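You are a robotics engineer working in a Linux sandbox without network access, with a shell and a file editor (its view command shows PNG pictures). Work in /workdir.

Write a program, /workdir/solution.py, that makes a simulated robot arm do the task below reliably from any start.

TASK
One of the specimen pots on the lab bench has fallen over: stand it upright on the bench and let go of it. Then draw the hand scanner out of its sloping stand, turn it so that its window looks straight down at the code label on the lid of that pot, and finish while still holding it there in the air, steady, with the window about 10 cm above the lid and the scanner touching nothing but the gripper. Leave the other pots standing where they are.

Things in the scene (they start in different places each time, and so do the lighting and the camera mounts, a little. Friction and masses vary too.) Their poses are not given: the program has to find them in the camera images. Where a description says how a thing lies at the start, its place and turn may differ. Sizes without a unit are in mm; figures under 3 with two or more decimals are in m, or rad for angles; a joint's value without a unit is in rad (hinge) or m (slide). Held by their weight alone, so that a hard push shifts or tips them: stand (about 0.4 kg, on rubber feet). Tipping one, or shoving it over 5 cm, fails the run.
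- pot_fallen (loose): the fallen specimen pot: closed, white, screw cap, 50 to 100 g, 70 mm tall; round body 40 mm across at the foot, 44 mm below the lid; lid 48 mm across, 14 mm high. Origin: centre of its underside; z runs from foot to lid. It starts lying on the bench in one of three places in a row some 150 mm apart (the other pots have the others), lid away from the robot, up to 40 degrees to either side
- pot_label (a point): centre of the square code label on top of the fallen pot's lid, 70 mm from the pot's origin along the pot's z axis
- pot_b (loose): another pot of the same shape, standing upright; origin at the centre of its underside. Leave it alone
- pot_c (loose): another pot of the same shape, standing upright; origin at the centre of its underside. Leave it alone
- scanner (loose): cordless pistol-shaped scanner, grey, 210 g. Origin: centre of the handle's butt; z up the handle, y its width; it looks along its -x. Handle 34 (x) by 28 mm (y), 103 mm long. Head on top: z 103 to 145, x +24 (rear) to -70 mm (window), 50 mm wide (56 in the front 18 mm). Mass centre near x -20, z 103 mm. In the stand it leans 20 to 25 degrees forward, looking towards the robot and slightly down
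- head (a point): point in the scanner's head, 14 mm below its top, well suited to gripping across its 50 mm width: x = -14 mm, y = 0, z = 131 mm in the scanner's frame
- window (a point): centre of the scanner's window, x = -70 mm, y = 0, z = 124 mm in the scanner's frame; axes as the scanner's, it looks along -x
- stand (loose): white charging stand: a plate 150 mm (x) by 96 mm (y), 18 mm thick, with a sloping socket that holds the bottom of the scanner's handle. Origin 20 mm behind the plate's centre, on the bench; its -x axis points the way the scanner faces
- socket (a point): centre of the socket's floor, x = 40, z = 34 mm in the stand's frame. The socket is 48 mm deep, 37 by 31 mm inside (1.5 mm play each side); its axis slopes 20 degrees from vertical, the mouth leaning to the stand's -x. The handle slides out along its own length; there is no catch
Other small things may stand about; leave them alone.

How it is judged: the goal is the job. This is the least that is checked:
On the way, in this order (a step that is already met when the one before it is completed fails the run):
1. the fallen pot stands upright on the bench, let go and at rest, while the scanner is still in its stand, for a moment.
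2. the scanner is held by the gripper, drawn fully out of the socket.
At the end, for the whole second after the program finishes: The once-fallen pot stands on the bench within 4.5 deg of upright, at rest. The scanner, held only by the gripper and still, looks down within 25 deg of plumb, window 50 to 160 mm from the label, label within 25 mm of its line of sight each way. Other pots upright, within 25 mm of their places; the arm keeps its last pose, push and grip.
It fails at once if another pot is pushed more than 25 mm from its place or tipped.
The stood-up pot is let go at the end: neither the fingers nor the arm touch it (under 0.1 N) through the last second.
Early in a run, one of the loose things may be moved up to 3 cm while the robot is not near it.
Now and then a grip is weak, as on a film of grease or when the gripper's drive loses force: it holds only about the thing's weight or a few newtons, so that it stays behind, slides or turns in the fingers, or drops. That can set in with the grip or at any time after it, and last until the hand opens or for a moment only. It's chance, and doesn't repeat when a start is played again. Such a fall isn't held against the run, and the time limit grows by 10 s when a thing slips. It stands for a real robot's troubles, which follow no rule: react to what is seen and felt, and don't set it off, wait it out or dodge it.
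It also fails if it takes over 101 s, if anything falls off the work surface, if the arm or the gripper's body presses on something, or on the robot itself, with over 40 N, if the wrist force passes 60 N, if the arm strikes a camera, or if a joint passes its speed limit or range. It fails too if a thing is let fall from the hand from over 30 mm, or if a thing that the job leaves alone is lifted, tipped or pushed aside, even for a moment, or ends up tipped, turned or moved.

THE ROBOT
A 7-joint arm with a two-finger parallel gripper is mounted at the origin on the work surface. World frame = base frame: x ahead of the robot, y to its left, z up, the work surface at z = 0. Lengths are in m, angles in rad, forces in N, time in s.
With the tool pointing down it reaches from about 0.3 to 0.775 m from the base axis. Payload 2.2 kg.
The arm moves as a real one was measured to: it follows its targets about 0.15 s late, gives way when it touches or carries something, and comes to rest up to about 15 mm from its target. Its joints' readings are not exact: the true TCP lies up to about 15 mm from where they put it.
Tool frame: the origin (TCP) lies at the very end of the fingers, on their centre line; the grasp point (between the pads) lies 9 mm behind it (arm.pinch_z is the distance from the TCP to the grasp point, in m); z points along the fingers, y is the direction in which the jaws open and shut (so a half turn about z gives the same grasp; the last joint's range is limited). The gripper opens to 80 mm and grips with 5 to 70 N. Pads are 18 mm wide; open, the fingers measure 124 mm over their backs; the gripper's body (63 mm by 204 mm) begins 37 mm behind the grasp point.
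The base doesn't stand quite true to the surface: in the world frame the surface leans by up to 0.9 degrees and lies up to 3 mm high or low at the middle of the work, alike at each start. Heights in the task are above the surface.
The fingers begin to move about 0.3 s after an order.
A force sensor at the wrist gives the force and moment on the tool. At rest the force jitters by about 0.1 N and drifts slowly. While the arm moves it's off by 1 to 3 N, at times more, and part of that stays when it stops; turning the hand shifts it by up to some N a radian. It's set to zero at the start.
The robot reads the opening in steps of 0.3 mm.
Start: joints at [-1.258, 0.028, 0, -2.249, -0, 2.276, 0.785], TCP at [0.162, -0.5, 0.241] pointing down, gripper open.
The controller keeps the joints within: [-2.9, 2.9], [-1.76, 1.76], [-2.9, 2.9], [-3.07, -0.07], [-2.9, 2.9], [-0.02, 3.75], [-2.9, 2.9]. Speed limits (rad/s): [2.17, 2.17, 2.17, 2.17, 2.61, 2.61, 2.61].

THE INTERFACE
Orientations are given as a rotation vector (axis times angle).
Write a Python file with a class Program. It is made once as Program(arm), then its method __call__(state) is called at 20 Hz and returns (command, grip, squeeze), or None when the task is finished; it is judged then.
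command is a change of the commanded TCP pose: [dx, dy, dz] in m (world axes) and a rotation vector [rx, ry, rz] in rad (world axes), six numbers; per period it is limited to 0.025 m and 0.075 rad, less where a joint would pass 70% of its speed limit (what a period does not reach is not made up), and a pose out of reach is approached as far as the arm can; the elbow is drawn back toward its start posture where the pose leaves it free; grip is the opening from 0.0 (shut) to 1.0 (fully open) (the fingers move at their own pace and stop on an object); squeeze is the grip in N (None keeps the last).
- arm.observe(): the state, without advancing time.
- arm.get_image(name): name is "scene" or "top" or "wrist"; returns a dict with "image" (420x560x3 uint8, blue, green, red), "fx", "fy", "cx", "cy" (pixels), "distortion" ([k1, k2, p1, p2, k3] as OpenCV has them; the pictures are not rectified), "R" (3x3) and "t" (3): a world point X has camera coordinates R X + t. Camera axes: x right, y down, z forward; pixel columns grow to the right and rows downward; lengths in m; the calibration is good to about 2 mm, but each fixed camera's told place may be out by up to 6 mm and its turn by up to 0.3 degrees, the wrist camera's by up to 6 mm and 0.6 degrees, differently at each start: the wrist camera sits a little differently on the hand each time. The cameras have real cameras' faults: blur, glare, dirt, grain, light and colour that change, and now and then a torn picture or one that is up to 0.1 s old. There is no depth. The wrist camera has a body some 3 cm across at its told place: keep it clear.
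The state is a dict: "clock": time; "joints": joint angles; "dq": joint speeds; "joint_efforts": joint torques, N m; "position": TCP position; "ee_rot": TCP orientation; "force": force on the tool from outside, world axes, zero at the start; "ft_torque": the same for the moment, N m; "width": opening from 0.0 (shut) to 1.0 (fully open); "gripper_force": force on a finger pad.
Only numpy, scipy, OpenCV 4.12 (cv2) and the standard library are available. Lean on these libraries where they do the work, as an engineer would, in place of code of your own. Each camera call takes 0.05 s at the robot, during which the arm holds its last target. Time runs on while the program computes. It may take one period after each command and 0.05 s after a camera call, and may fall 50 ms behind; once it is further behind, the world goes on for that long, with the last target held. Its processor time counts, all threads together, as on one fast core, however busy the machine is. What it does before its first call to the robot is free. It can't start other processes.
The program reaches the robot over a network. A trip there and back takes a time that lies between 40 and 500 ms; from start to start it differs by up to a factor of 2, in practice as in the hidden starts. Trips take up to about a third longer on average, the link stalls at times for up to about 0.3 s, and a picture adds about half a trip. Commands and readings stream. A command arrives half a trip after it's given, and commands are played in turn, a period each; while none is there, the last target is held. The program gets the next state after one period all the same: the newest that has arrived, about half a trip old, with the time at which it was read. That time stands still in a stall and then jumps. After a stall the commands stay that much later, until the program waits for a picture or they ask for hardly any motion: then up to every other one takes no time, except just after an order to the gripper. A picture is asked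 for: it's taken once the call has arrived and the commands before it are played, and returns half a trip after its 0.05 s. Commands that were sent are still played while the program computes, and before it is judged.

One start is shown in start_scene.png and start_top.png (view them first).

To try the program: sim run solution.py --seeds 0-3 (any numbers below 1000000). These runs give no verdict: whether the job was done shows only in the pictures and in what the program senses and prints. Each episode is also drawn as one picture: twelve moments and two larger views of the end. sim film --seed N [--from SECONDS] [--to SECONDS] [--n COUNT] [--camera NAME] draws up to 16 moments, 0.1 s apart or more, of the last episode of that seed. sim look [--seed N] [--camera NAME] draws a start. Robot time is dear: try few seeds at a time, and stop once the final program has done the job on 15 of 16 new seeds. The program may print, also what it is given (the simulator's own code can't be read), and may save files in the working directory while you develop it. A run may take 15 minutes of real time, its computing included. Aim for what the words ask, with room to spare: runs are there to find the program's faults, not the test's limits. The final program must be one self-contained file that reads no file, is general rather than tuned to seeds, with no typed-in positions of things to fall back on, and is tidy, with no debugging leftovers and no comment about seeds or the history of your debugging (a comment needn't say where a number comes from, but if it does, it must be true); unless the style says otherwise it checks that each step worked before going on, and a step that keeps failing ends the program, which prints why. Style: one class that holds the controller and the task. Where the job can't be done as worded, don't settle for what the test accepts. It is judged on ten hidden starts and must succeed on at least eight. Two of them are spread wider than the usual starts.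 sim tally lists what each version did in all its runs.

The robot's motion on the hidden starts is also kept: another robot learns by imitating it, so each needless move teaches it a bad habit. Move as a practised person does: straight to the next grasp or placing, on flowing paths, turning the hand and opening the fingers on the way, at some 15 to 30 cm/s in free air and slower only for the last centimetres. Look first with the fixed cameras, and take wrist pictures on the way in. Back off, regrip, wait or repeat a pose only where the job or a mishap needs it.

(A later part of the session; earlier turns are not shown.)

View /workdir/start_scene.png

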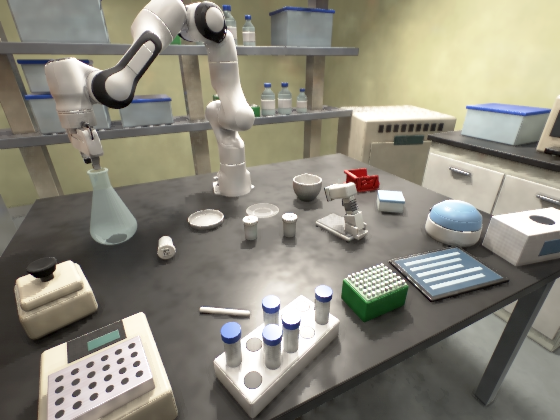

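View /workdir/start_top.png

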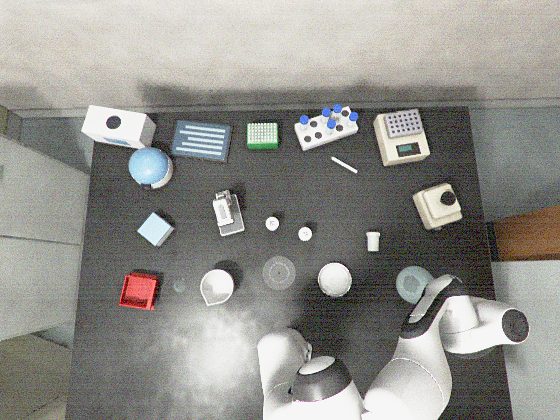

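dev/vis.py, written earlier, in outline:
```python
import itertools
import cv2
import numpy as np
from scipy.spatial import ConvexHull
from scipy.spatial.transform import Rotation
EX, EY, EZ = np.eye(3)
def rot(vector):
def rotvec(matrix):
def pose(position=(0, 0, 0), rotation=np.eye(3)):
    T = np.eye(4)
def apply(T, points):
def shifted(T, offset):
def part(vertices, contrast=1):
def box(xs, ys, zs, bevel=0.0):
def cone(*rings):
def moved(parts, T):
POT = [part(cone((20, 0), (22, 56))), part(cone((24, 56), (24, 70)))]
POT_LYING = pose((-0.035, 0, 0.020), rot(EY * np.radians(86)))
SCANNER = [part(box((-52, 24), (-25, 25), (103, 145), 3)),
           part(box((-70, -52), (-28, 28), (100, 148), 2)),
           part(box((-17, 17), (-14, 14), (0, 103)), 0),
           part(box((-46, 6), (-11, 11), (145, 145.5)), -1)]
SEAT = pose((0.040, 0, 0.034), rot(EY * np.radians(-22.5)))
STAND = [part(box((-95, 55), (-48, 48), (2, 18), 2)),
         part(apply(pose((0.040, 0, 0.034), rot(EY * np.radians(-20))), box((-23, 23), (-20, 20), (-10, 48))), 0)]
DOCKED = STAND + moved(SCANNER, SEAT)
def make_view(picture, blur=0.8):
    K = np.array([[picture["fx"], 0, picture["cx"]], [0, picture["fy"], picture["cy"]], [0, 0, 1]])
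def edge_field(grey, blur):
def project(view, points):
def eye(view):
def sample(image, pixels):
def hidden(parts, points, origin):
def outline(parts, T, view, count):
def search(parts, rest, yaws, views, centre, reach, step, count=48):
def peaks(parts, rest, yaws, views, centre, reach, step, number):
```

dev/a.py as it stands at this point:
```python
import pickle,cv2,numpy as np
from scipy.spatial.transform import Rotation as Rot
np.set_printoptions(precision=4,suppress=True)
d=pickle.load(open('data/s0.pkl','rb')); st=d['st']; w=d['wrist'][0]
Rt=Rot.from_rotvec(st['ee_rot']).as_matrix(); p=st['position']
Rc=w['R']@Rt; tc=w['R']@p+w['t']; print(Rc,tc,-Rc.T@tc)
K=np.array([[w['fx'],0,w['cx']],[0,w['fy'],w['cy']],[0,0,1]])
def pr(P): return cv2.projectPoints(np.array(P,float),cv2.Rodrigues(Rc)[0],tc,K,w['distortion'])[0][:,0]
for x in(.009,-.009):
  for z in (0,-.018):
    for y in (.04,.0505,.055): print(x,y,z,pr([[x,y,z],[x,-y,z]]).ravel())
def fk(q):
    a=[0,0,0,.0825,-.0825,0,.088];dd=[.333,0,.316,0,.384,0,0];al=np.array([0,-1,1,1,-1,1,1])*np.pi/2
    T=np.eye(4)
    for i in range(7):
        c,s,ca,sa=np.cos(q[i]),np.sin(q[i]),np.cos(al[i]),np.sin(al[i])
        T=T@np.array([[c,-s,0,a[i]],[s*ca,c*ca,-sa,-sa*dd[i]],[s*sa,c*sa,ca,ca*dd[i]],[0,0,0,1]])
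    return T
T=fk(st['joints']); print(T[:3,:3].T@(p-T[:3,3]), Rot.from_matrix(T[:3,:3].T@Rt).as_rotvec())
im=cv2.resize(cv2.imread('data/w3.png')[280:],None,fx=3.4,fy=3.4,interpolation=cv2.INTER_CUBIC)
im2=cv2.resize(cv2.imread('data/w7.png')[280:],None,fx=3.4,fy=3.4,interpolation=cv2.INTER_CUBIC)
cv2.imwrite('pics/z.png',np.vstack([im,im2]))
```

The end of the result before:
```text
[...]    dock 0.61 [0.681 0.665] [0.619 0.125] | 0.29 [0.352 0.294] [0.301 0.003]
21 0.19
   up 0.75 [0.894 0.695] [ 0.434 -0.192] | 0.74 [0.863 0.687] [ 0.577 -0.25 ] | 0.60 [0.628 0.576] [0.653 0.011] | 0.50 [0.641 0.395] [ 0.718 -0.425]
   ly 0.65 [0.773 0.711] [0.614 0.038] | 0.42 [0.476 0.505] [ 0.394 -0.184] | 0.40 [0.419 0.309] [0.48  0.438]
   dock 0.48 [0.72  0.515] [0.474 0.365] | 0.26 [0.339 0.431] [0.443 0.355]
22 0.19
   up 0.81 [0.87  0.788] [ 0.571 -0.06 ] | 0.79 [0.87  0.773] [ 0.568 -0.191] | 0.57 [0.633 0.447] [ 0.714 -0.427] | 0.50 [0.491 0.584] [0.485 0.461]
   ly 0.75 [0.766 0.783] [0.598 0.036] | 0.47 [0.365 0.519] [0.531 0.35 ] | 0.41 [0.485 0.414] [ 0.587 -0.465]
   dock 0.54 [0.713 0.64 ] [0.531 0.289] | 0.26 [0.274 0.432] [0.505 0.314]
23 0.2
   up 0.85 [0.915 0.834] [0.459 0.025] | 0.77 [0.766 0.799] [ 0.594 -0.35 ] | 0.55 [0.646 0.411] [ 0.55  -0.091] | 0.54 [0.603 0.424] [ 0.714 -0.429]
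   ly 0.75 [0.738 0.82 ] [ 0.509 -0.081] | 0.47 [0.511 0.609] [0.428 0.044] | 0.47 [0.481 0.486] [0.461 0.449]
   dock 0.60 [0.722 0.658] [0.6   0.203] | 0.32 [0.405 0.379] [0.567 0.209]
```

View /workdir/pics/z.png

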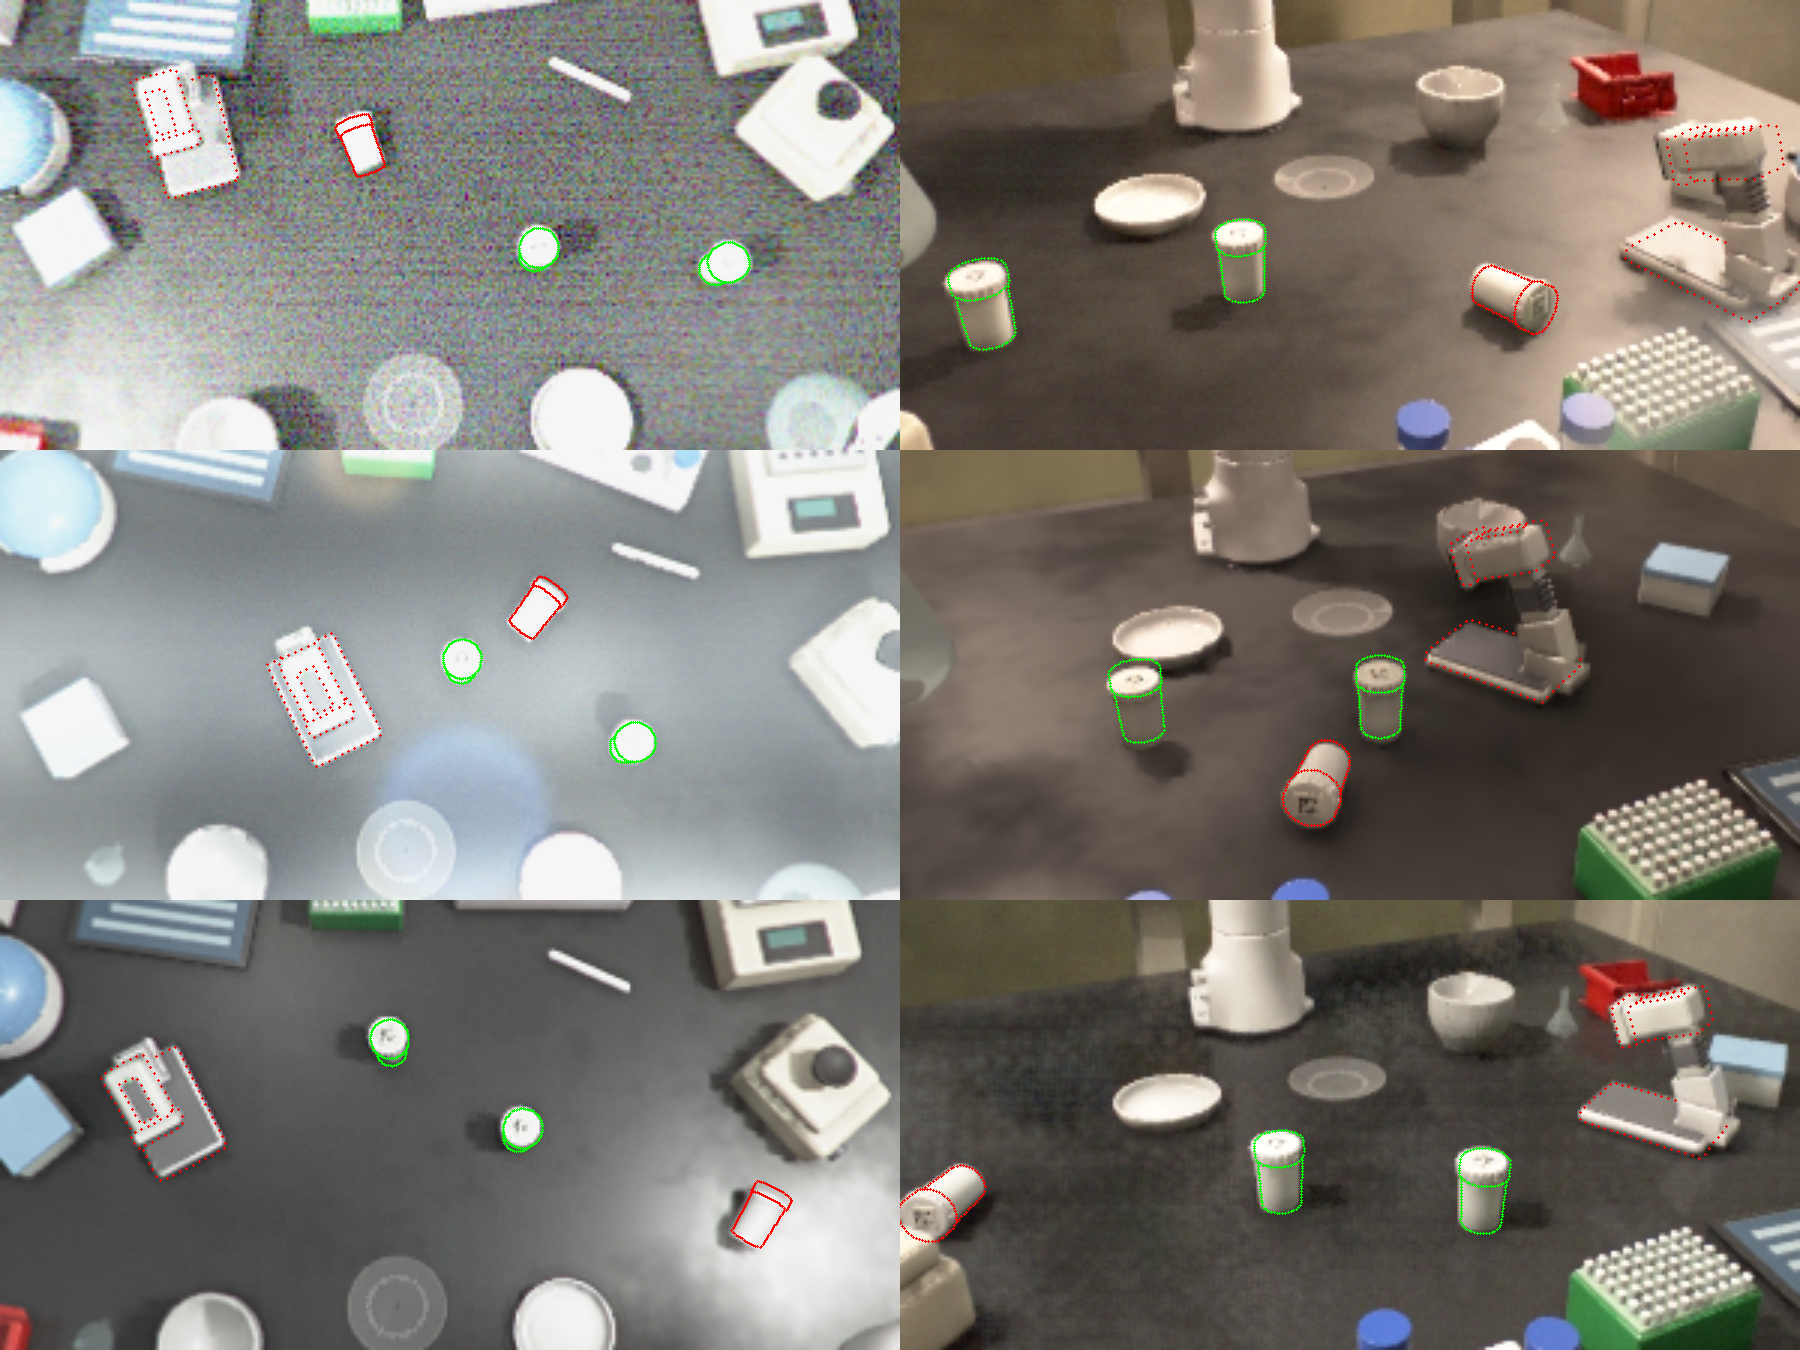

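```bash
cd /workdir; cat > dev/body1.py <<'E'
import pickle,time
class Program:
    def __init__(s,arm):
        s.arm=arm; s.st=arm.observe(); s.cmd=pose(s.st['position'],rot(s.st['ee_rot'])); s.log=[]; s.pics=[]; s.grip=1.; s.g=s.run()
    def __call__(s,st):
        s.st=st; old=s.cmd.copy()
        try: next(s.g)
        except StopIteration:
            pickle.dump((s.log,s.pics),open(f'/workdir/data/ex_{int(time.time())}.pkl','wb')); return None
        s.log.append((st,s.cmd.copy()))
        return np.r_[s.cmd[:3,3]-old[:3,3],rotvec(s.cmd[:3,:3]@old[:3,:3].T)],s.grip,20.
    def go(s,T,v=.2,w=.8,hold=0):
        A=s.cmd.copy(); d=T[:3,3]-A[:3,3]; r=rotvec(T[:3,:3]@A[:3,:3].T)
        n=int(max(np.linalg.norm(d)/v,np.linalg.norm(r)/w,.4)*20*1.3)+1
        for i in range(1,n+1):
            u=i/n;u=u*u*(3-2*u); s.cmd=pose(A[:3,3]+u*d,rot(r*u)@A[:3,:3]); yield
        for i in range(hold): yield
    def pic(s,n):
        p=s.arm.get_image(n); s.pics.append((n,p,s.arm.observe(),len(s.log))); return p
    def run(s):
        V=[make_view(s.pic(n)) for n in('top','scene')]
        for v,sl in zip(V,(1,3)): v.update(coarse=edge_field(v['grey'],1.2),slack=sl,shift=1.5)
        c=np.array([.55,0,0]);re=(.25,.5); sp=[.01,.01,.002,1e-3,1e-3,.2]
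        P=fit(POT,peaks(POT,POT_LYING,np.radians(np.arange(-60,61,15)),V,c,re,.005,1)[0][1],V,sp,(3,2,1.5))[0]
        S=fit(DOCKED,peaks(DOCKED,np.eye(4),np.radians(np.arange(-60,61,8)),V,c,re,.005,1)[0][1],V,sp,(3,2,1.5))[0]
        s.pics.append(('poses',P,S,0))
        D=np.diag([1.,-1,-1]); yaw=np.arctan2(P[1,2],P[0,2])
        R=rot(EZ*yaw)@rot(EY*np.radians(33))@D; g=apply(P,[0,0,.042])
        yield from s.go(shifted(s.cmd,[0.03,0.03,.06]))
        yield from s.go(pose(g-.13*R[:,2]+[0,0,.03],R),hold=25); s.pic('wrist')
        yield from s.go(pose(g-.07*R[:,2],R),hold=20); s.pic('wrist')
        for k in range(3): yield from s.go(shifted(s.cmd,[0,0,-.004]),hold=12)
        for k in range(3): yield from s.go(shifted(s.cmd,[0,.004,0]),hold=12)
        R2=rot(EZ*.9)@rot(EY*np.radians(-57))@D
        yield from s.go(pose((.58,-.1,.22),R2),hold=25); s.pic('scene');s.pic('top')
        H=S@SEAT; R=H[:3,:3]@rot(EY*np.radians(45))@D; g=apply(H,[-.01,0,.131])
        yield from s.go(pose(g-.12*R[:,2]+[0,-.1,.03],R),hold=5);s.pic('wrist')
        yield from s.go(pose(g-.12*R[:,2],R),hold=20); s.pic('wrist')
        yield from s.go(pose(g-.06*R[:,2],R),hold=20); s.pic('wrist')
        s.grip=.55
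        for i in range(25): yield
        s.pic('wrist')
E
cat dev/vis.py dev/body1.py > dev/ex1.py; sim run dev/ex1.py --seeds 7; ls data/ex*
```

```text
seed 7: ran (31.35 s, 0.13 s of it while the program computed)
  peaks (forces smoothed over 0.04 s; joint_speed as a share of its limit): {'wrist_N': 1.67, 'joint_speed': 0.71}
seed 7 drawn, picture: /workdir/pics/film_25_7.png
1 run
data/ex_1799222621.pkl
```

```bash
cd /workdir; mv data/ex_*.pkl data/ex1.pkl; python3 -c "import matplotlib" ; cat > dev/a.py <<'E'
import sys,pickle; sys.path.insert(0,'dev')
from vis import *
np.set_printoptions(precision=1,suppress=True,linewidth=200)
log,pics=pickle.load(open('data/ex1.pkl','rb'))
for i,(st,c) in enumerate(log):
    if i%4==0: print(i,f"{st['clock']:.2f}",c[:3,3]*1e3,(st['position']-c[:3,3])*1e3,np.degrees(rotvec(rot(st['ee_rot'])@c[:3,:3].T)),st['force'],' '.join('%.2f'%x for x in st['joints']),'%.2f'%st['width'])
w=[p[1]['image'] for p in pics if p[0]=='wrist']
cv2.imwrite('pics/z.png',np.vstack([np.hstack(w[:3]),np.hstack(w[3:])]))
E
python3 dev/a.py
```

View /workdir/pics/z.png

View /workdir/pics/film_25_7.png

```text
0 0.00 [ 162.2 -498.8  240.9] [-0.7 -0.7 -1.4] [0. 0. 0.] [0. 0. 0.] -1.26 0.03 0.00 -2.25 0.00 2.28 0.79 1.00
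4 0.82 [ 174.5 -486.5  265.4] [-13.  -13.  -25.9] [-0. -0. -0.] [-0. -0.  0.] -1.26 0.03 0.00 -2.25 -0.00 2.28 0.79 1.00
8 1.05 [ 188.9 -472.1  294.3] [-26.1 -27.4 -53.6] [-0.1 -0.   0.1] [-0.6 -0.4 -1.2] -1.26 0.03 0.00 -2.25 -0.00 2.28 0.79 1.00
12 1.23 [ 192.2 -468.8  299.3] [-15.3 -25.1 -38.4] [-0.9 -0.3  1. ] [ 0.2  0.1 -1.3] -1.25 -0.01 0.02 -2.24 0.00 2.24 0.80 1.00
16 1.45 [ 197.6 -463.5  297.8] [ -5.3 -13.6  -1.5] [-1.6 -0.5  0.9] [1.6 0.6 1.3] -1.22 -0.08 0.04 -2.23 0.00 2.17 0.83 1.00
20 1.64 [ 207.8 -453.4  294.9] [-15.5 -20.2   6.7] [-2.  -0.9  0.1] [-0.5 -0.1  0.3] -1.22 -0.10 0.04 -2.23 0.00 2.15 0.84 1.00
24 1.85 [ 222.5 -439.1  290.8] [-28.6 -31.7   7.4] [-2.4 -1.4 -0.9] [-0.9 -0.8  0. ] -1.22 -0.10 0.04 -2.24 0.00 2.15 0.84 1.00
28 2.04 [ 241.1 -420.9  285.5] [-36.4 -41.9   9.6] [-2.9 -1.9 -1.6] [ 0.6 -0.2 -0.4] -1.20 -0.10 0.05 -2.25 -0.00 2.15 0.85 1.00
32 2.24 [ 263.  -399.3  279.3] [-43.2 -50.7  10.9] [-3.2 -2.3 -2.3] [-1.   0.1  0. ] -1.18 -0.10 0.07 -2.25 -0.00 2.14 0.87 1.00
36 2.44 [ 287.9 -374.9  272.3] [-49.5 -58.2  12.3] [-3.5 -2.7 -2.9] [-0.1  0.5  0.6] -1.15 -0.10 0.09 -2.27 0.00 2.13 0.90 1.00
40 2.64 [ 315.2 -348.1  264.6] [-55.1 -63.7  14. ] [-3.8 -2.9 -3.4] [ 0.1 -0.3 -0. ] -1.12 -0.10 0.11 -2.28 0.00 2.11 0.93 1.00
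44 2.84 [ 344.4 -319.5  256.3] [-60.8 -67.4  16.7] [-4.3 -3.1 -3.7] [-0.2 -0.6 -0.7] -1.08 -0.10 0.14 -2.29 -0.00 2.10 0.97 1.00
48 3.05 [ 375.  -289.4  247.7] [-64.8 -68.3  19.4] [-4.9 -3.3 -3.8] [ 0.2  0.  -0.1] -1.03 -0.09 0.17 -2.29 0.00 2.08 1.01 1.00
52 3.23 [ 406.6 -258.5  238.8] [-72.7 -72.9  19.9] [-5.5 -3.8 -4.3] [-0.3 -0.4  0.3] -0.98 -0.07 0.20 -2.29 0.01 2.07 1.04 1.00
56 3.45 [ 438.6 -227.1  229.7] [-72.5 -69.4  18.8] [-5.6 -4.1 -4.2] [-0.1  0.1  1.1] -0.92 -0.04 0.23 -2.27 0.02 2.06 1.09 1.00
60 3.65 [ 470.5 -195.8  220.7] [-73.4 -69.8  19.8] [-5.7 -4.5 -4.3] [-0.   0.2 -0.6] -0.86 0.01 0.26 -2.23 0.03 2.03 1.13 1.00
64 3.83 [ 501.9 -165.   211.8] [-75.9 -71.9  20.3] [-5.8 -4.8 -4.5] [-0.4 -0.4  0.3] -0.80 0.07 0.28 -2.18 0.03 2.01 1.16 1.00
68 4.04 [ 532.2 -135.2  203.3] [-73.3 -69.   19.6] [-5.6 -4.9 -4.3] [ 1.   1.  -0.9] -0.73 0.14 0.30 -2.11 0.04 1.98 1.20 1.00
72 4.24 [ 561.  -107.   195.1] [-70.9 -66.4  18.9] [-5.3 -5.  -4.2] [-0.  -0.2 -0.5] -0.67 0.23 0.31 -2.03 0.04 1.95 1.24 1.00
76 4.44 [587.7 -80.8 187.6] [-67.3 -62.7  17.7] [-5. -5. -4.] [ 1.4  0.2 -0.5] -0.61 0.31 0.32 -1.93 0.04 1.91 1.26 1.00
80 4.64 [611.9 -57.1 180.7] [-62.6 -58.   16.1] [-4.7 -4.9 -3.6] [-0.6  0.1 -0.7] -0.54 0.41 0.32 -1.82 0.04 1.86 1.29 1.00
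84 4.85 [633.1 -36.3 174.8] [-55.5 -50.8  14. ] [-4.1 -4.6 -3.1] [-0.5  0.  -0.7] -0.48 0.50 0.32 -1.70 0.04 1.81 1.30 1.00
88 5.03 [650.7 -19.  169.8] [-50.5 -45.5  12.4] [-3.6 -4.4 -2.7] [-0.1  0.5  0.2] -0.43 0.59 0.32 -1.58 0.04 1.76 1.31 1.00
92 5.24 [664.3  -5.7 165.9] [-41.1 -36.4   9.7] [-2.9 -4.  -2. ] [0.5 0.2 0.1] -0.38 0.68 0.31 -1.45 0.04 1.69 1.32 1.00
96 5.44 [673.4   3.2 163.4] [-31.5 -27.7   6.7] [-2.2 -3.4 -1.3] [ 0.1  0.3 -0.3] -0.33 0.77 0.31 -1.31 0.04 1.63 1.33 1.00
100 5.64 [677.4   7.2 162.2] [-20.5 -17.7   3.4] [-1.6 -2.7 -0.5] [ 0.4  0.2 -0.4] -0.29 0.85 0.29 -1.18 0.05 1.56 1.33 1.00
104 5.84 [677.6   7.4 162.2] [-9.5 -8.2  0.1] [-0.9 -2.   0.4] [-0.4 -0.3  0.5] -0.25 0.92 0.28 -1.06 0.05 1.51 1.33 1.00
108 6.05 [677.6   7.4 162.2] [-2.4 -3.1 -2.3] [-0.5 -1.5  0.8] [ 0.1  0.3 -0.4] -0.23 0.98 0.27 -0.97 0.06 1.46 1.33 1.00
112 6.24 [677.6   7.4 162.2] [ 0.1 -2.6 -3.2] [-0.4 -1.3  0.8] [-0.2  0.2 -0. ] -0.22 1.00 0.26 -0.94 0.07 1.44 1.33 1.00
116 6.44 [677.6   7.4 162.2] [ 0.6 -2.9 -2.3] [-0.4 -1.3  0.6] [-0.1  0.2  0.2] -0.21 1.00 0.25 -0.93 0.07 1.44 1.33 1.00
120 6.62 [677.6   7.4 162.2] [ 0.7 -2.6 -2.3] [-0.5 -1.2  0.5] [-0.1 -0.   0.3] -0.21 1.00 0.24 -0.93 0.08 1.44 1.33 1.00
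124 6.83 [677.6   7.4 162.2] [ 0.8 -2.5 -2.5] [-0.5 -1.2  0.4] [ 0.  0. -0.] -0.20 1.00 0.24 -0.92 0.09 1.43 1.33 1.00
128 7.43 [675.6   8.7 156.2] [ 3.  -3.7  3.3] [-0.6 -1.1  0.1] [-0.   0.1  0.2] -0.19 1.00 0.22 -0.92 0.10 1.43 1.33 1.00
132 7.62 [664.   16.4 122. ] [ 14.7 -11.3  37.5] [-0.6 -1.1  0.1] [0.1 0.1 0.1] -0.19 1.00 0.22 -0.92 0.10 1.43 1.33 1.00
136 7.83 [652.4  24.1  87.8] [ 22.1 -16.5  64. ] [-0.5 -0.2  0.2] [ 0.4 -0.4  1. ] -0.19 1.01 0.21 -0.94 0.10 1.44 1.33 1.00
140 8.02 [650.3  25.4  81.9] [14.  -8.4 33.8] [-0.6  0.9  0.1] [-0.1 -0.4  1. ] -0.18 1.01 0.21 -1.03 0.11 1.51 1.33 1.00
144 8.22 [650.3  25.4  81.9] [ 2.1 -0.2 -2.6] [-0.7  1.3  0. ] [ 0.1  0.7 -1.5] -0.18 1.01 0.20 -1.12 0.11 1.60 1.32 1.00
148 8.39 [650.3  25.4  81.9] [ 1.4 -0.3 -5.9] [-0.6  1.1 -0.2] [-0.3  0.2 -0.7] -0.18 1.01 0.20 -1.14 0.12 1.62 1.32 1.00
152 8.62 [650.3  25.4  81.9] [ 2.8 -1.1 -2. ] [-0.6  0.8 -0.3] [0.1 0.1 0.3] -0.18 1.00 0.20 -1.14 0.12 1.62 1.32 1.00
156 8.79 [650.3  25.4  81.9] [ 2.1 -1.1 -2.7] [-0.6  0.9 -0.3] [-0.2 -0.  -0. ] -0.18 1.00 0.20 -1.14 0.12 1.62 1.32 1.00
160 9.34 [650.3  25.4  81.5] [ 2.  -1.  -2.7] [-0.6  0.9 -0.3] [ 0.   0.1 -0.2] -0.17 1.00 0.19 -1.14 0.13 1.62 1.31 1.00
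164 9.53 [650.3  25.4  79.6] [ 2.  -1.  -0.7] [-0.6  0.9 -0.3] [-0.   0.2 -0.2] -0.17 1.00 0.19 -1.14 0.13 1.62 1.31 1.00
168 9.73 [650.3  25.4  78. ] [ 2.  -1.1  0.8] [-0.6  0.9 -0.3] [-0.   0.1 -0.1] -0.17 1.00 0.19 -1.14 0.13 1.62 1.31 1.00
172 9.94 [650.3  25.4  77.9] [ 1.4 -1.2 -0.3] [-0.6  1.  -0.3] [ 0.  -0.   0.1] -0.17 1.00 0.18 -1.14 0.13 1.62 1.31 1.00
176 10.14 [650.3  25.4  77.9] [ 1.  -1.2 -1.5] [-0.6  1.  -0.3] [-0.1  0.2 -0.1] -0.17 1.00 0.18 -1.14 0.13 1.62 1.31 1.00
180 10.33 [650.3  25.4  77.9] [ 1.  -1.2 -1.6] [-0.6  1.  -0.3] [-0.1  0.2 -0. ] -0.17 1.00 0.18 -1.14 0.13 1.62 1.31 1.00
184 10.53 [650.3  25.4  77.1] [ 1.  -1.2 -1. ] [-0.6  1.  -0.3] [-0.   0.1  0. ] -0.16 1.00 0.18 -1.14 0.13 1.62 1.31 1.00
188 10.73 [650.3  25.4  75.1] [ 1.  -1.2  1. ] [-0.6  1.  -0.3] [ 0.1  0.1 -0. ] -0.16 1.00 0.18 -1.14 0.14 1.62 1.31 1.00
192 10.94 [650.3  25.4  73.9] [ 0.9 -1.3  1.9] [-0.6  1.  -0.3] [0.1 0.1 0. ] -0.16 1.00 0.18 -1.14 0.14 1.62 1.31 1.00
196 11.13 [650.3  25.4  73.9] [ 0.5 -1.4  0.5] [-0.7  1.  -0.3] [-0.1  0.1 -0.2] -0.16 1.00 0.17 -1.15 0.14 1.63 1.31 1.00
200 11.33 [650.3  25.4  73.9] [ 0.2 -1.5 -0.4] [-0.7  1.  -0.2] [ 0.  -0.1  0. ] -0.16 1.00 0.17 -1.15 0.14 1.63 1.31 1.00
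204 11.37 [650.3  25.4  73.9] [ 0.2 -1.5 -0.4] [-0.7  1.  -0.2] [ 0. -0. -0.] -0.16 1.00 0.17 -1.15 0.14 1.63 1.31 1.00
208 11.73 [650.3  25.4  72.7] [ 0.2 -1.5  0.7] [-0.7  1.  -0.3] [ 0.1 -0.1  0. ] -0.16 1.00 0.17 -1.15 0.14 1.63 1.31 1.00
212 11.93 [650.3  25.4  70.6] [ 0.2 -1.5  2.8] [-0.7  1.  -0.3] [ 0.2 -0.   0. ] -0.16 1.00 0.17 -1.15 0.14 1.63 1.31 1.00
216 12.13 [650.3  25.4  69.9] [ 0.1 -1.5  3. ] [-0.7  1.  -0.2] [0.1 0.  0.1] -0.16 1.00 0.17 -1.15 0.14 1.63 1.31 1.00
220 12.33 [650.3  25.4  69.9] [-0.4 -1.7  1.5] [-0.8  1.  -0.2] [ 0.2  0.1 -0.1] -0.16 1.00 0.17 -1.15 0.14 1.63 1.30 1.00
224 12.53 [650.3  25.4  69.9] [-0.7 -1.7  0.8] [-0.8  1.  -0.2] [-0.1 -0.  -0.1] -0.16 1.00 0.17 -1.16 0.14 1.64 1.30 1.00
228 12.73 [650.3  25.5  69.9] [-0.6 -1.8  0.8] [-0.8  1.  -0.2] [-0.1  0.1 -0. ] -0.16 1.00 0.17 -1.16 0.14 1.64 1.30 1.00
232 12.93 [650.3  27.2  69.9] [-0.6 -3.4  0.8] [-0.8  1.  -0.2] [-0.  0. -0.] -0.16 1.00 0.17 -1.16 0.14 1.64 1.30 1.00
236 13.13 [650.3  29.1  69.9] [-0.6 -5.1  0.8] [-0.8  1.  -0.2] [-0.1 -0.   0.2] -0.16 1.00 0.17 -1.16 0.14 1.64 1.30 1.00
240 13.33 [650.3  29.4  69.9] [-0.5 -3.8  0.8] [-0.7  0.9 -0.2] [ 0.1 -0.4 -0.1] -0.15 1.00 0.17 -1.16 0.14 1.64 1.30 1.00
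244 13.52 [650.3  29.4  69.9] [-0.5 -1.8  0.7] [-0.7  0.9 -0. ] [-0.2 -0.  -0. ] -0.15 1.00 0.17 -1.16 0.14 1.64 1.30 1.00
248 13.72 [650.3  29.4  69.9] [-0.5 -1.6  0.6] [-0.7  0.9 -0. ] [-0.1 -0.1 -0.2] -0.15 1.00 0.17 -1.16 0.14 1.64 1.30 1.00
252 13.93 [650.3  29.8  69.9] [-0.4 -2.1  0.6] [-0.7  0.9 -0. ] [-0.  -0.1 -0.1] -0.15 1.00 0.17 -1.16 0.14 1.64 1.30 1.00
256 14.14 [650.3  31.7  69.9] [-0.4 -4.   0.6] [-0.7  0.9 -0. ] [ 0.  0. -0.] -0.15 1.00 0.17 -1.16 0.14 1.64 1.30 1.00
260 14.32 [650.3  33.3  69.9] [-0.4 -5.3  0.6] [-0.7  0.9 -0. ] [-0.2 -0.2 -0. ] -0.15 1.00 0.17 -1.16 0.14 1.64 1.30 1.00
264 14.51 [650.3  33.4  69.9] [-0.4 -3.7  0.6] [-0.6  0.9  0. ] [-0.1 -0.1 -0.1] -0.15 1.00 0.17 -1.16 0.15 1.64 1.30 1.00
268 14.74 [650.3  33.4  69.9] [-0.3 -1.6  0.4] [-0.6  0.8  0.2] [-0.1  0.  -0.2] -0.15 1.00 0.17 -1.16 0.15 1.64 1.30 1.00
272 14.94 [650.3  33.4  69.9] [-0.3 -1.7  0.4] [-0.6  0.8  0.2] [ 0.  -0.2 -0.1] -0.15 1.00 0.17 -1.16 0.15 1.64 1.30 1.00
276 15.14 [650.3  34.2  69.9] [-0.3 -2.5  0.4] [-0.6  0.8  0.2] [-0.  -0.1 -0.3] -0.15 1.00 0.17 -1.16 0.15 1.64 1.30 1.00
280 15.33 [650.3  36.2  69.9] [-0.3 -4.5  0.4] [-0.6  0.8  0.2] [-0.1 -0.2 -0.3] -0.15 1.00 0.16 -1.16 0.15 1.64 1.30 1.00
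284 15.53 [650.3  37.4  69.9] [-0.3 -5.2  0.4] [-0.6  0.8  0.2] [-0.3 -0.2 -0.3] -0.15 1.00 0.16 -1.16 0.15 1.64 1.30 1.00
288 15.74 [650.3  37.4  69.9] [-0.3 -2.9  0.3] [-0.5  0.8  0.3] [ 0.1 -0.1 -0.3] -0.14 1.00 0.17 -1.16 0.15 1.64 1.30 1.00
292 15.94 [650.3  37.4  69.9] [-0.2 -1.7  0.2] [-0.5  0.7  0.4] [-0.1  0.2 -0. ] -0.14 1.00 0.16 -1.16 0.15 1.64 1.30 1.00
296 16.13 [650.3  37.4  69.9] [-0.2 -1.7  0.2] [-0.5  0.7  0.4] [-0.1  0.1 -0.2] -0.14 1.00 0.16 -1.16 0.15 1.64 1.30 1.00
300 16.34 [649.6  36.   71.4] [ 0.5 -0.4 -1.3] [-0.7  1.7 -0.3] [-0.1  0.   0. ] -0.14 1.00 0.16 -1.16 0.15 1.64 1.30 1.00
304 16.54 [647.6  32.   75.8] [ 2.7  3.6 -5.8] [-1.1  4.5 -2.2] [0.  0.2 0. ] -0.14 1.00 0.16 -1.16 0.15 1.64 1.30 1.00
308 16.73 [644.4  25.8  82.6] [  8.1   9.7 -14.2] [-1.8  8.  -5.1] [ 0.4  0.2 -0.4] -0.14 1.00 0.16 -1.16 0.15 1.66 1.30 1.00
312 16.93 [640.2  17.7  91.5] [ 14.3  15.4 -20.9] [-2.2 11.  -7.3] [ 0.   0.4 -0.3] -0.14 0.96 0.16 -1.21 0.15 1.71 1.25 1.00
316 17.14 [635.3   8.  102. ] [ 18.8  17.7 -23. ] [-2.4 13.3 -9.1] [0.1 0.1 0.4] -0.16 0.89 0.16 -1.32 0.15 1.80 1.17 1.00
320 17.33 [629.7  -2.8 113.9] [ 21.2  18.3 -26.4] [ -2.9  15.6 -10.7] [ 0.3  0.  -0. ] -0.17 0.81 0.16 -1.44 0.15 1.91 1.07 1.00
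324 17.54 [623.8 -14.5 126.6] [ 21.9  18.5 -28.3] [ -3.4  16.9 -11.4] [-0.1  0.6 -0.4] -0.20 0.72 0.18 -1.59 0.15 2.05 0.93 1.00
328 17.73 [617.5 -26.7 139.9] [ 22.1  20.  -30.1] [ -3.4  18.2 -12.2] [ 0.4  0.2 -0. ] -0.25 0.63 0.20 -1.72 0.17 2.18 0.78 1.00
332 17.93 [611.2 -39.  153.3] [ 21.6  21.1 -31.2] [ -3.1  19.1 -12.7] [ 0.6  0.4 -0.1] -0.31 0.55 0.24 -1.85 0.23 2.32 0.59 1.00
336 18.14 [605.1 -51.  166.5] [ 19.6  20.4 -29.7] [ -2.4  18.3 -12.1] [-0.8  0.7 -0.9] -0.40 0.47 0.31 -1.98 0.33 2.46 0.33 1.00
340 18.34 [599.2 -62.5 179.1] [ 17.7  19.8 -28.5] [ -1.9  17.7 -11.6] [-0.8  0.5  0. ] -0.51 0.41 0.39 -2.07 0.48 2.55 0.04 1.00
344 18.53 [593.8 -73.1 190.6] [ 15.8  18.7 -27.2] [ -1.4  16.9 -11. ] [-0.   0.7  0.7] -0.63 0.37 0.48 -2.13 0.65 2.60 -0.26 1.00
348 18.73 [589.  -82.4 200.8] [ 14.1  15.1 -24.9] [ -1.3  15.1 -10.1] [-0.6 -0.  -0.1] -0.74 0.34 0.56 -2.17 0.84 2.60 -0.59 1.00
352 18.94 [585.1 -90.1 209.2] [ 13.    9.8 -23.9] [-2.  12.4 -9.3] [-0.9  0.1  0.7] -0.82 0.33 0.61 -2.19 1.00 2.58 -0.87 1.00
356 19.12 [582.1 -95.8 215.4] [ 11.4   7.  -21.2] [-1.8 10.6 -7.8] [ 0.8 -0.3 -0.6] -0.87 0.31 0.62 -2.19 1.10 2.51 -1.08 1.00
360 19.34 [580.4 -99.2 219.1] [  9.    3.6 -15.3] [-1.2  7.2 -5.2] [-0.1 -0.1 -0.1] -0.91 0.30 0.62 -2.19 1.17 2.43 -1.25 1.00
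364 19.52 [ 580. -100.  220.] [  6.1   0.7 -11.4] [-0.9  4.4 -3. ] [-0.9  0.2 -0.5] -0.93 0.30 0.61 -2.19 1.20 2.37 -1.34 1.00
368 19.72 [ 580. -100.  220.] [ 3.3 -2.  -8. ] [-0.5  1.9 -1.2] [-0.3 -0.4 -0.2] -0.93 0.29 0.59 -2.19 1.22 2.33 -1.41 1.00
372 19.93 [ 580. -100.  220.] [ 2.1 -3.1 -6.2] [-0.3  1.  -0.5] [-0.5 -0.  -0.3] -0.93 0.29 0.58 -2.19 1.22 2.31 -1.43 1.00
376 20.13 [ 580. -100.  220.] [ 1.9 -2.8 -6.3] [-0.3  0.9 -0.4] [-0.5  0.1 -0.1] -0.92 0.29 0.56 -2.19 1.23 2.30 -1.44 1.00
380 20.33 [ 580. -100.  220.] [ 1.8 -2.4 -6.4] [-0.4  0.9 -0.3] [-0.4  0.  -0. ] -0.90 0.28 0.54 -2.19 1.23 2.30 -1.44 1.00
384 20.52 [ 580. -100.  220.] [ 1.7 -2.6 -6.4] [-0.4  0.9 -0.4] [-0.5 -0.1 -0.1] -0.88 0.28 0.53 -2.19 1.24 2.29 -1.44 1.00
388 20.74 [ 580. -100.  220.] [ 1.6 -2.5 -6.4] [-0.4  1.  -0.4] [-0.4 -0.1 -0. ] -0.87 0.28 0.51 -2.19 1.24 2.29 -1.44 1.00
392 21.52 [580.5 -96.  221.3] [ 0.9 -6.6 -7.6] [ 0.2 -0.2  0.3] [-0.5 -0.1 -0.1] -0.84 0.27 0.48 -2.19 1.25 2.28 -1.44 1.00
396 21.71 [582.  -84.7 224.8] [ -0.5 -17.5 -11.1] [ 2.1 -3.7  2.2] [-0.5 -0.7 -0.2] -0.84 0.27 0.47 -2.19 1.25 2.28 -1.44 1.00
400 21.90 [584.3 -67.7 230.1] [ -1.5 -29.5 -14.3] [ 4.7 -9.   5.4] [-0.5 -0.9 -0.2] -0.82 0.26 0.47 -2.19 1.25 2.28 -1.44 1.00
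404 22.02 [587.1 -46.1 236.9] [ -1.6 -43.2 -16.8] [  8.6 -14.8   8.6] [-0.9 -0.6 -0.1] -0.79 0.25 0.46 -2.19 1.25 2.29 -1.41 1.00
408 22.30 [590.4 -21.4 244.6] [  1.6 -42.6 -15.7] [ 10.  -16.7   9.7] [0.4 0.6 0.5] -0.71 0.21 0.46 -2.20 1.18 2.39 -1.21 1.00
412 22.51 [593.9   5.2 253. ] [ -2.8 -58.1 -20.1] [ 12.2 -20.   11.8] [-0.5 -1.8  0.1] -0.65 0.18 0.45 -2.21 1.08 2.44 -1.05 1.00
416 22.72 [597.5  32.3 261.5] [ -4.5 -55.8 -21.5] [ 12.8 -20.3  12.7] [ 0.2 -0.3 -0.4] -0.56 0.15 0.44 -2.21 0.87 2.50 -0.71 1.00
420 22.91 [600.9  58.5 269.7] [ -7.3 -57.3 -20.1] [ 12.6 -21.4  13.1] [-0.8  0.9  0.3] -0.48 0.13 0.43 -2.20 0.61 2.51 -0.35 1.00
424 23.09 [604.1  82.6 277.2] [ -8.6 -58.1 -18.7] [ 12.1 -22.6  12.9] [-1.   0.5 -0.1] -0.41 0.13 0.41 -2.16 0.38 2.46 -0.02 1.00
428 23.32 [606.8 103.2 283.7] [-11.8 -47.7 -12.6] [ 10.9 -20.1  11.4] [-0.7  0.2 -1.1] -0.31 0.16 0.37 -2.04 0.17 2.28 0.32 1.00
432 23.50 [608.9 118.9 288.6] [-11.9 -42.3 -11.4] [ 10.1 -17.9  10.1] [-0.1 -0.  -0.7] -0.23 0.22 0.34 -1.91 0.06 2.11 0.51 1.00
436 23.72 [610.2 128.4 291.6] [ -9.5 -29.7  -9.1] [  7.9 -13.4   7.5] [-0.7  0.1  0.3] -0.14 0.31 0.31 -1.75 -0.01 1.91 0.68 1.00
440 23.90 [610.5 130.7 292.3] [ -7.  -17.1  -6.2] [ 5.6 -8.9  5. ] [-0.   0.2 -0.5] -0.07 0.39 0.29 -1.61 -0.04 1.75 0.79 1.00
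444 24.12 [610.5 130.7 292.3] [-3.8 -5.2 -3.8] [ 3.3 -4.4  2.6] [ 0.2 -0.   0.5] -0.02 0.47 0.26 -1.47 -0.05 1.62 0.86 1.00
448 24.71 [610.5 150.6 286.4] [  0.6 -22.7   3. ] [ 1.5 -2.1  1.4] [-0.4 -0.1  0.1] 0.03 0.52 0.21 -1.38 -0.05 1.54 0.89 1.00
452 24.90 [610.5 191.4 274.1] [  0.3 -62.3  15. ] [ 1.5 -2.1  1.5] [-0.1 -1.3  0.2] 0.04 0.52 0.21 -1.38 -0.05 1.54 0.89 1.00
456 25.07 [610.5 225.2 264. ] [ -2.  -78.9  21. ] [ 1.2 -1.9  1.7] [-0.7 -2.2 -0.2] 0.07 0.53 0.21 -1.37 -0.05 1.54 0.91 1.00
460 25.30 [610.5 230.7 262.3] [ -6.9 -33.    7.9] [ 0.5 -1.4  2.2] [-0.1  0.5 -0. ] 0.15 0.58 0.21 -1.33 -0.04 1.54 0.98 1.00
464 25.50 [610.5 230.7 262.3] [-5.6 -5.  -2.5] [ 0.2 -1.4  2.3] [-0.1  1.3 -0.5] 0.19 0.63 0.20 -1.28 -0.04 1.54 1.02 1.00
468 25.71 [610.5 230.7 262.3] [-0.7 -5.6 -3.4] [ 0.3 -1.7  1.7] [-0.  -0.3  0.2] 0.20 0.64 0.19 -1.26 -0.03 1.54 1.02 1.00
472 25.91 [610.5 230.7 262.3] [ 0.3 -5.9 -2.5] [ 0.5 -1.8  1.4] [-0.2 -0.  -0.2] 0.20 0.64 0.18 -1.26 -0.02 1.54 1.02 1.00
476 26.11 [610.5 230.7 262.3] [-0.1 -5.  -2.9] [ 0.4 -1.7  1.3] [-0.2 -0.  -0.1] 0.21 0.64 0.17 -1.26 -0.02 1.54 1.02 1.00
480 26.60 [608.5 230.5 257.5] [ 2.3 -4.7  1.7] [ 0.3 -1.8  1. ] [-0.2  0.1  0.1] 0.23 0.64 0.15 -1.26 -0.00 1.54 1.02 1.00
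484 26.79 [597.5 229.3 230.8] [13.3 -3.4 28.4] [ 0.2 -1.8  0.9] [-0.2  0.  -0.1] 0.23 0.64 0.15 -1.26 -0.00 1.54 1.02 1.00
488 27.01 [588.2 228.3 208.2] [20.1 -2.4 46.7] [ 0.1 -1.2  0.9] [ 0.5 -0.2  1. ] 0.23 0.64 0.14 -1.27 -0.00 1.54 1.02 1.00
492 27.19 [587.7 228.2 206.9] [11.  -2.1 20.8] [-0.2 -0.1  1. ] [-0.5 -0.6 -0.8] 0.24 0.64 0.14 -1.34 0.00 1.59 1.02 1.00
496 27.40 [587.7 228.2 206.9] [ 2.9 -2.5 -6. ] [-0.4  0.3  0.9] [-0.3 -0.  -1.3] 0.24 0.64 0.13 -1.41 0.01 1.65 1.02 1.00
500 27.61 [587.7 228.2 206.9] [ 3.5 -3.  -3.8] [-0.3 -0.1  0.7] [-0.  -0.1  0.3] 0.24 0.64 0.13 -1.41 0.01 1.66 1.02 1.00
504 27.81 [587.7 228.2 206.9] [ 2.9 -3.1 -1.9] [-0.3 -0.2  0.6] [-0.2  0.   0.2] 0.25 0.63 0.12 -1.41 0.01 1.66 1.02 1.00
508 28.01 [587.7 228.2 206.9] [ 2.4 -3.2 -2.7] [-0.4 -0.1  0.6] [-0.1 -0.1 -0.1] 0.25 0.63 0.11 -1.42 0.02 1.66 1.02 1.00
512 28.52 [587.7 228.2 206.9] [ 2.5 -3.2 -3. ] [-0.5 -0.1  0.4] [-0.2  0.   0.1] 0.26 0.63 0.11 -1.42 0.02 1.66 1.02 1.00
516 28.73 [587.7 228.2 206.9] [ 2.5 -3.2 -3. ] [-0.5 -0.1  0.4] [-0.2  0.1  0. ] 0.26 0.63 0.11 -1.42 0.02 1.66 1.02 1.00
520 28.94 [587.7 228.2 206.9] [ 2.5 -3.2 -3. ] [-0.5 -0.1  0.3] [-0.1  0.   0.1] 0.26 0.63 0.10 -1.42 0.02 1.66 1.02 0.97
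524 29.12 [587.7 228.2 206.9] [ 2.5 -3.2 -3. ] [-0.5 -0.1  0.3] [-0.2  0.1  0.1] 0.26 0.63 0.10 -1.42 0.02 1.66 1.02 0.76
528 29.33 [587.7 228.2 206.9] [ 2.5 -3.2 -3. ] [-0.5 -0.1  0.3] [-0.3  0.1  0. ] 0.27 0.63 0.10 -1.42 0.03 1.66 1.02 0.56
532 29.53 [587.7 228.2 206.9] [ 2.5 -3.2 -3. ] [-0.6 -0.1  0.2] [-0.1  0.1 -0. ] 0.27 0.63 0.09 -1.42 0.03 1.66 1.02 0.55
Traceback (most recent call last):
  File "<string>", line 1, in <module>
    import matplotlib
ModuleNotFoundError: No module named 'matplotlib'
```

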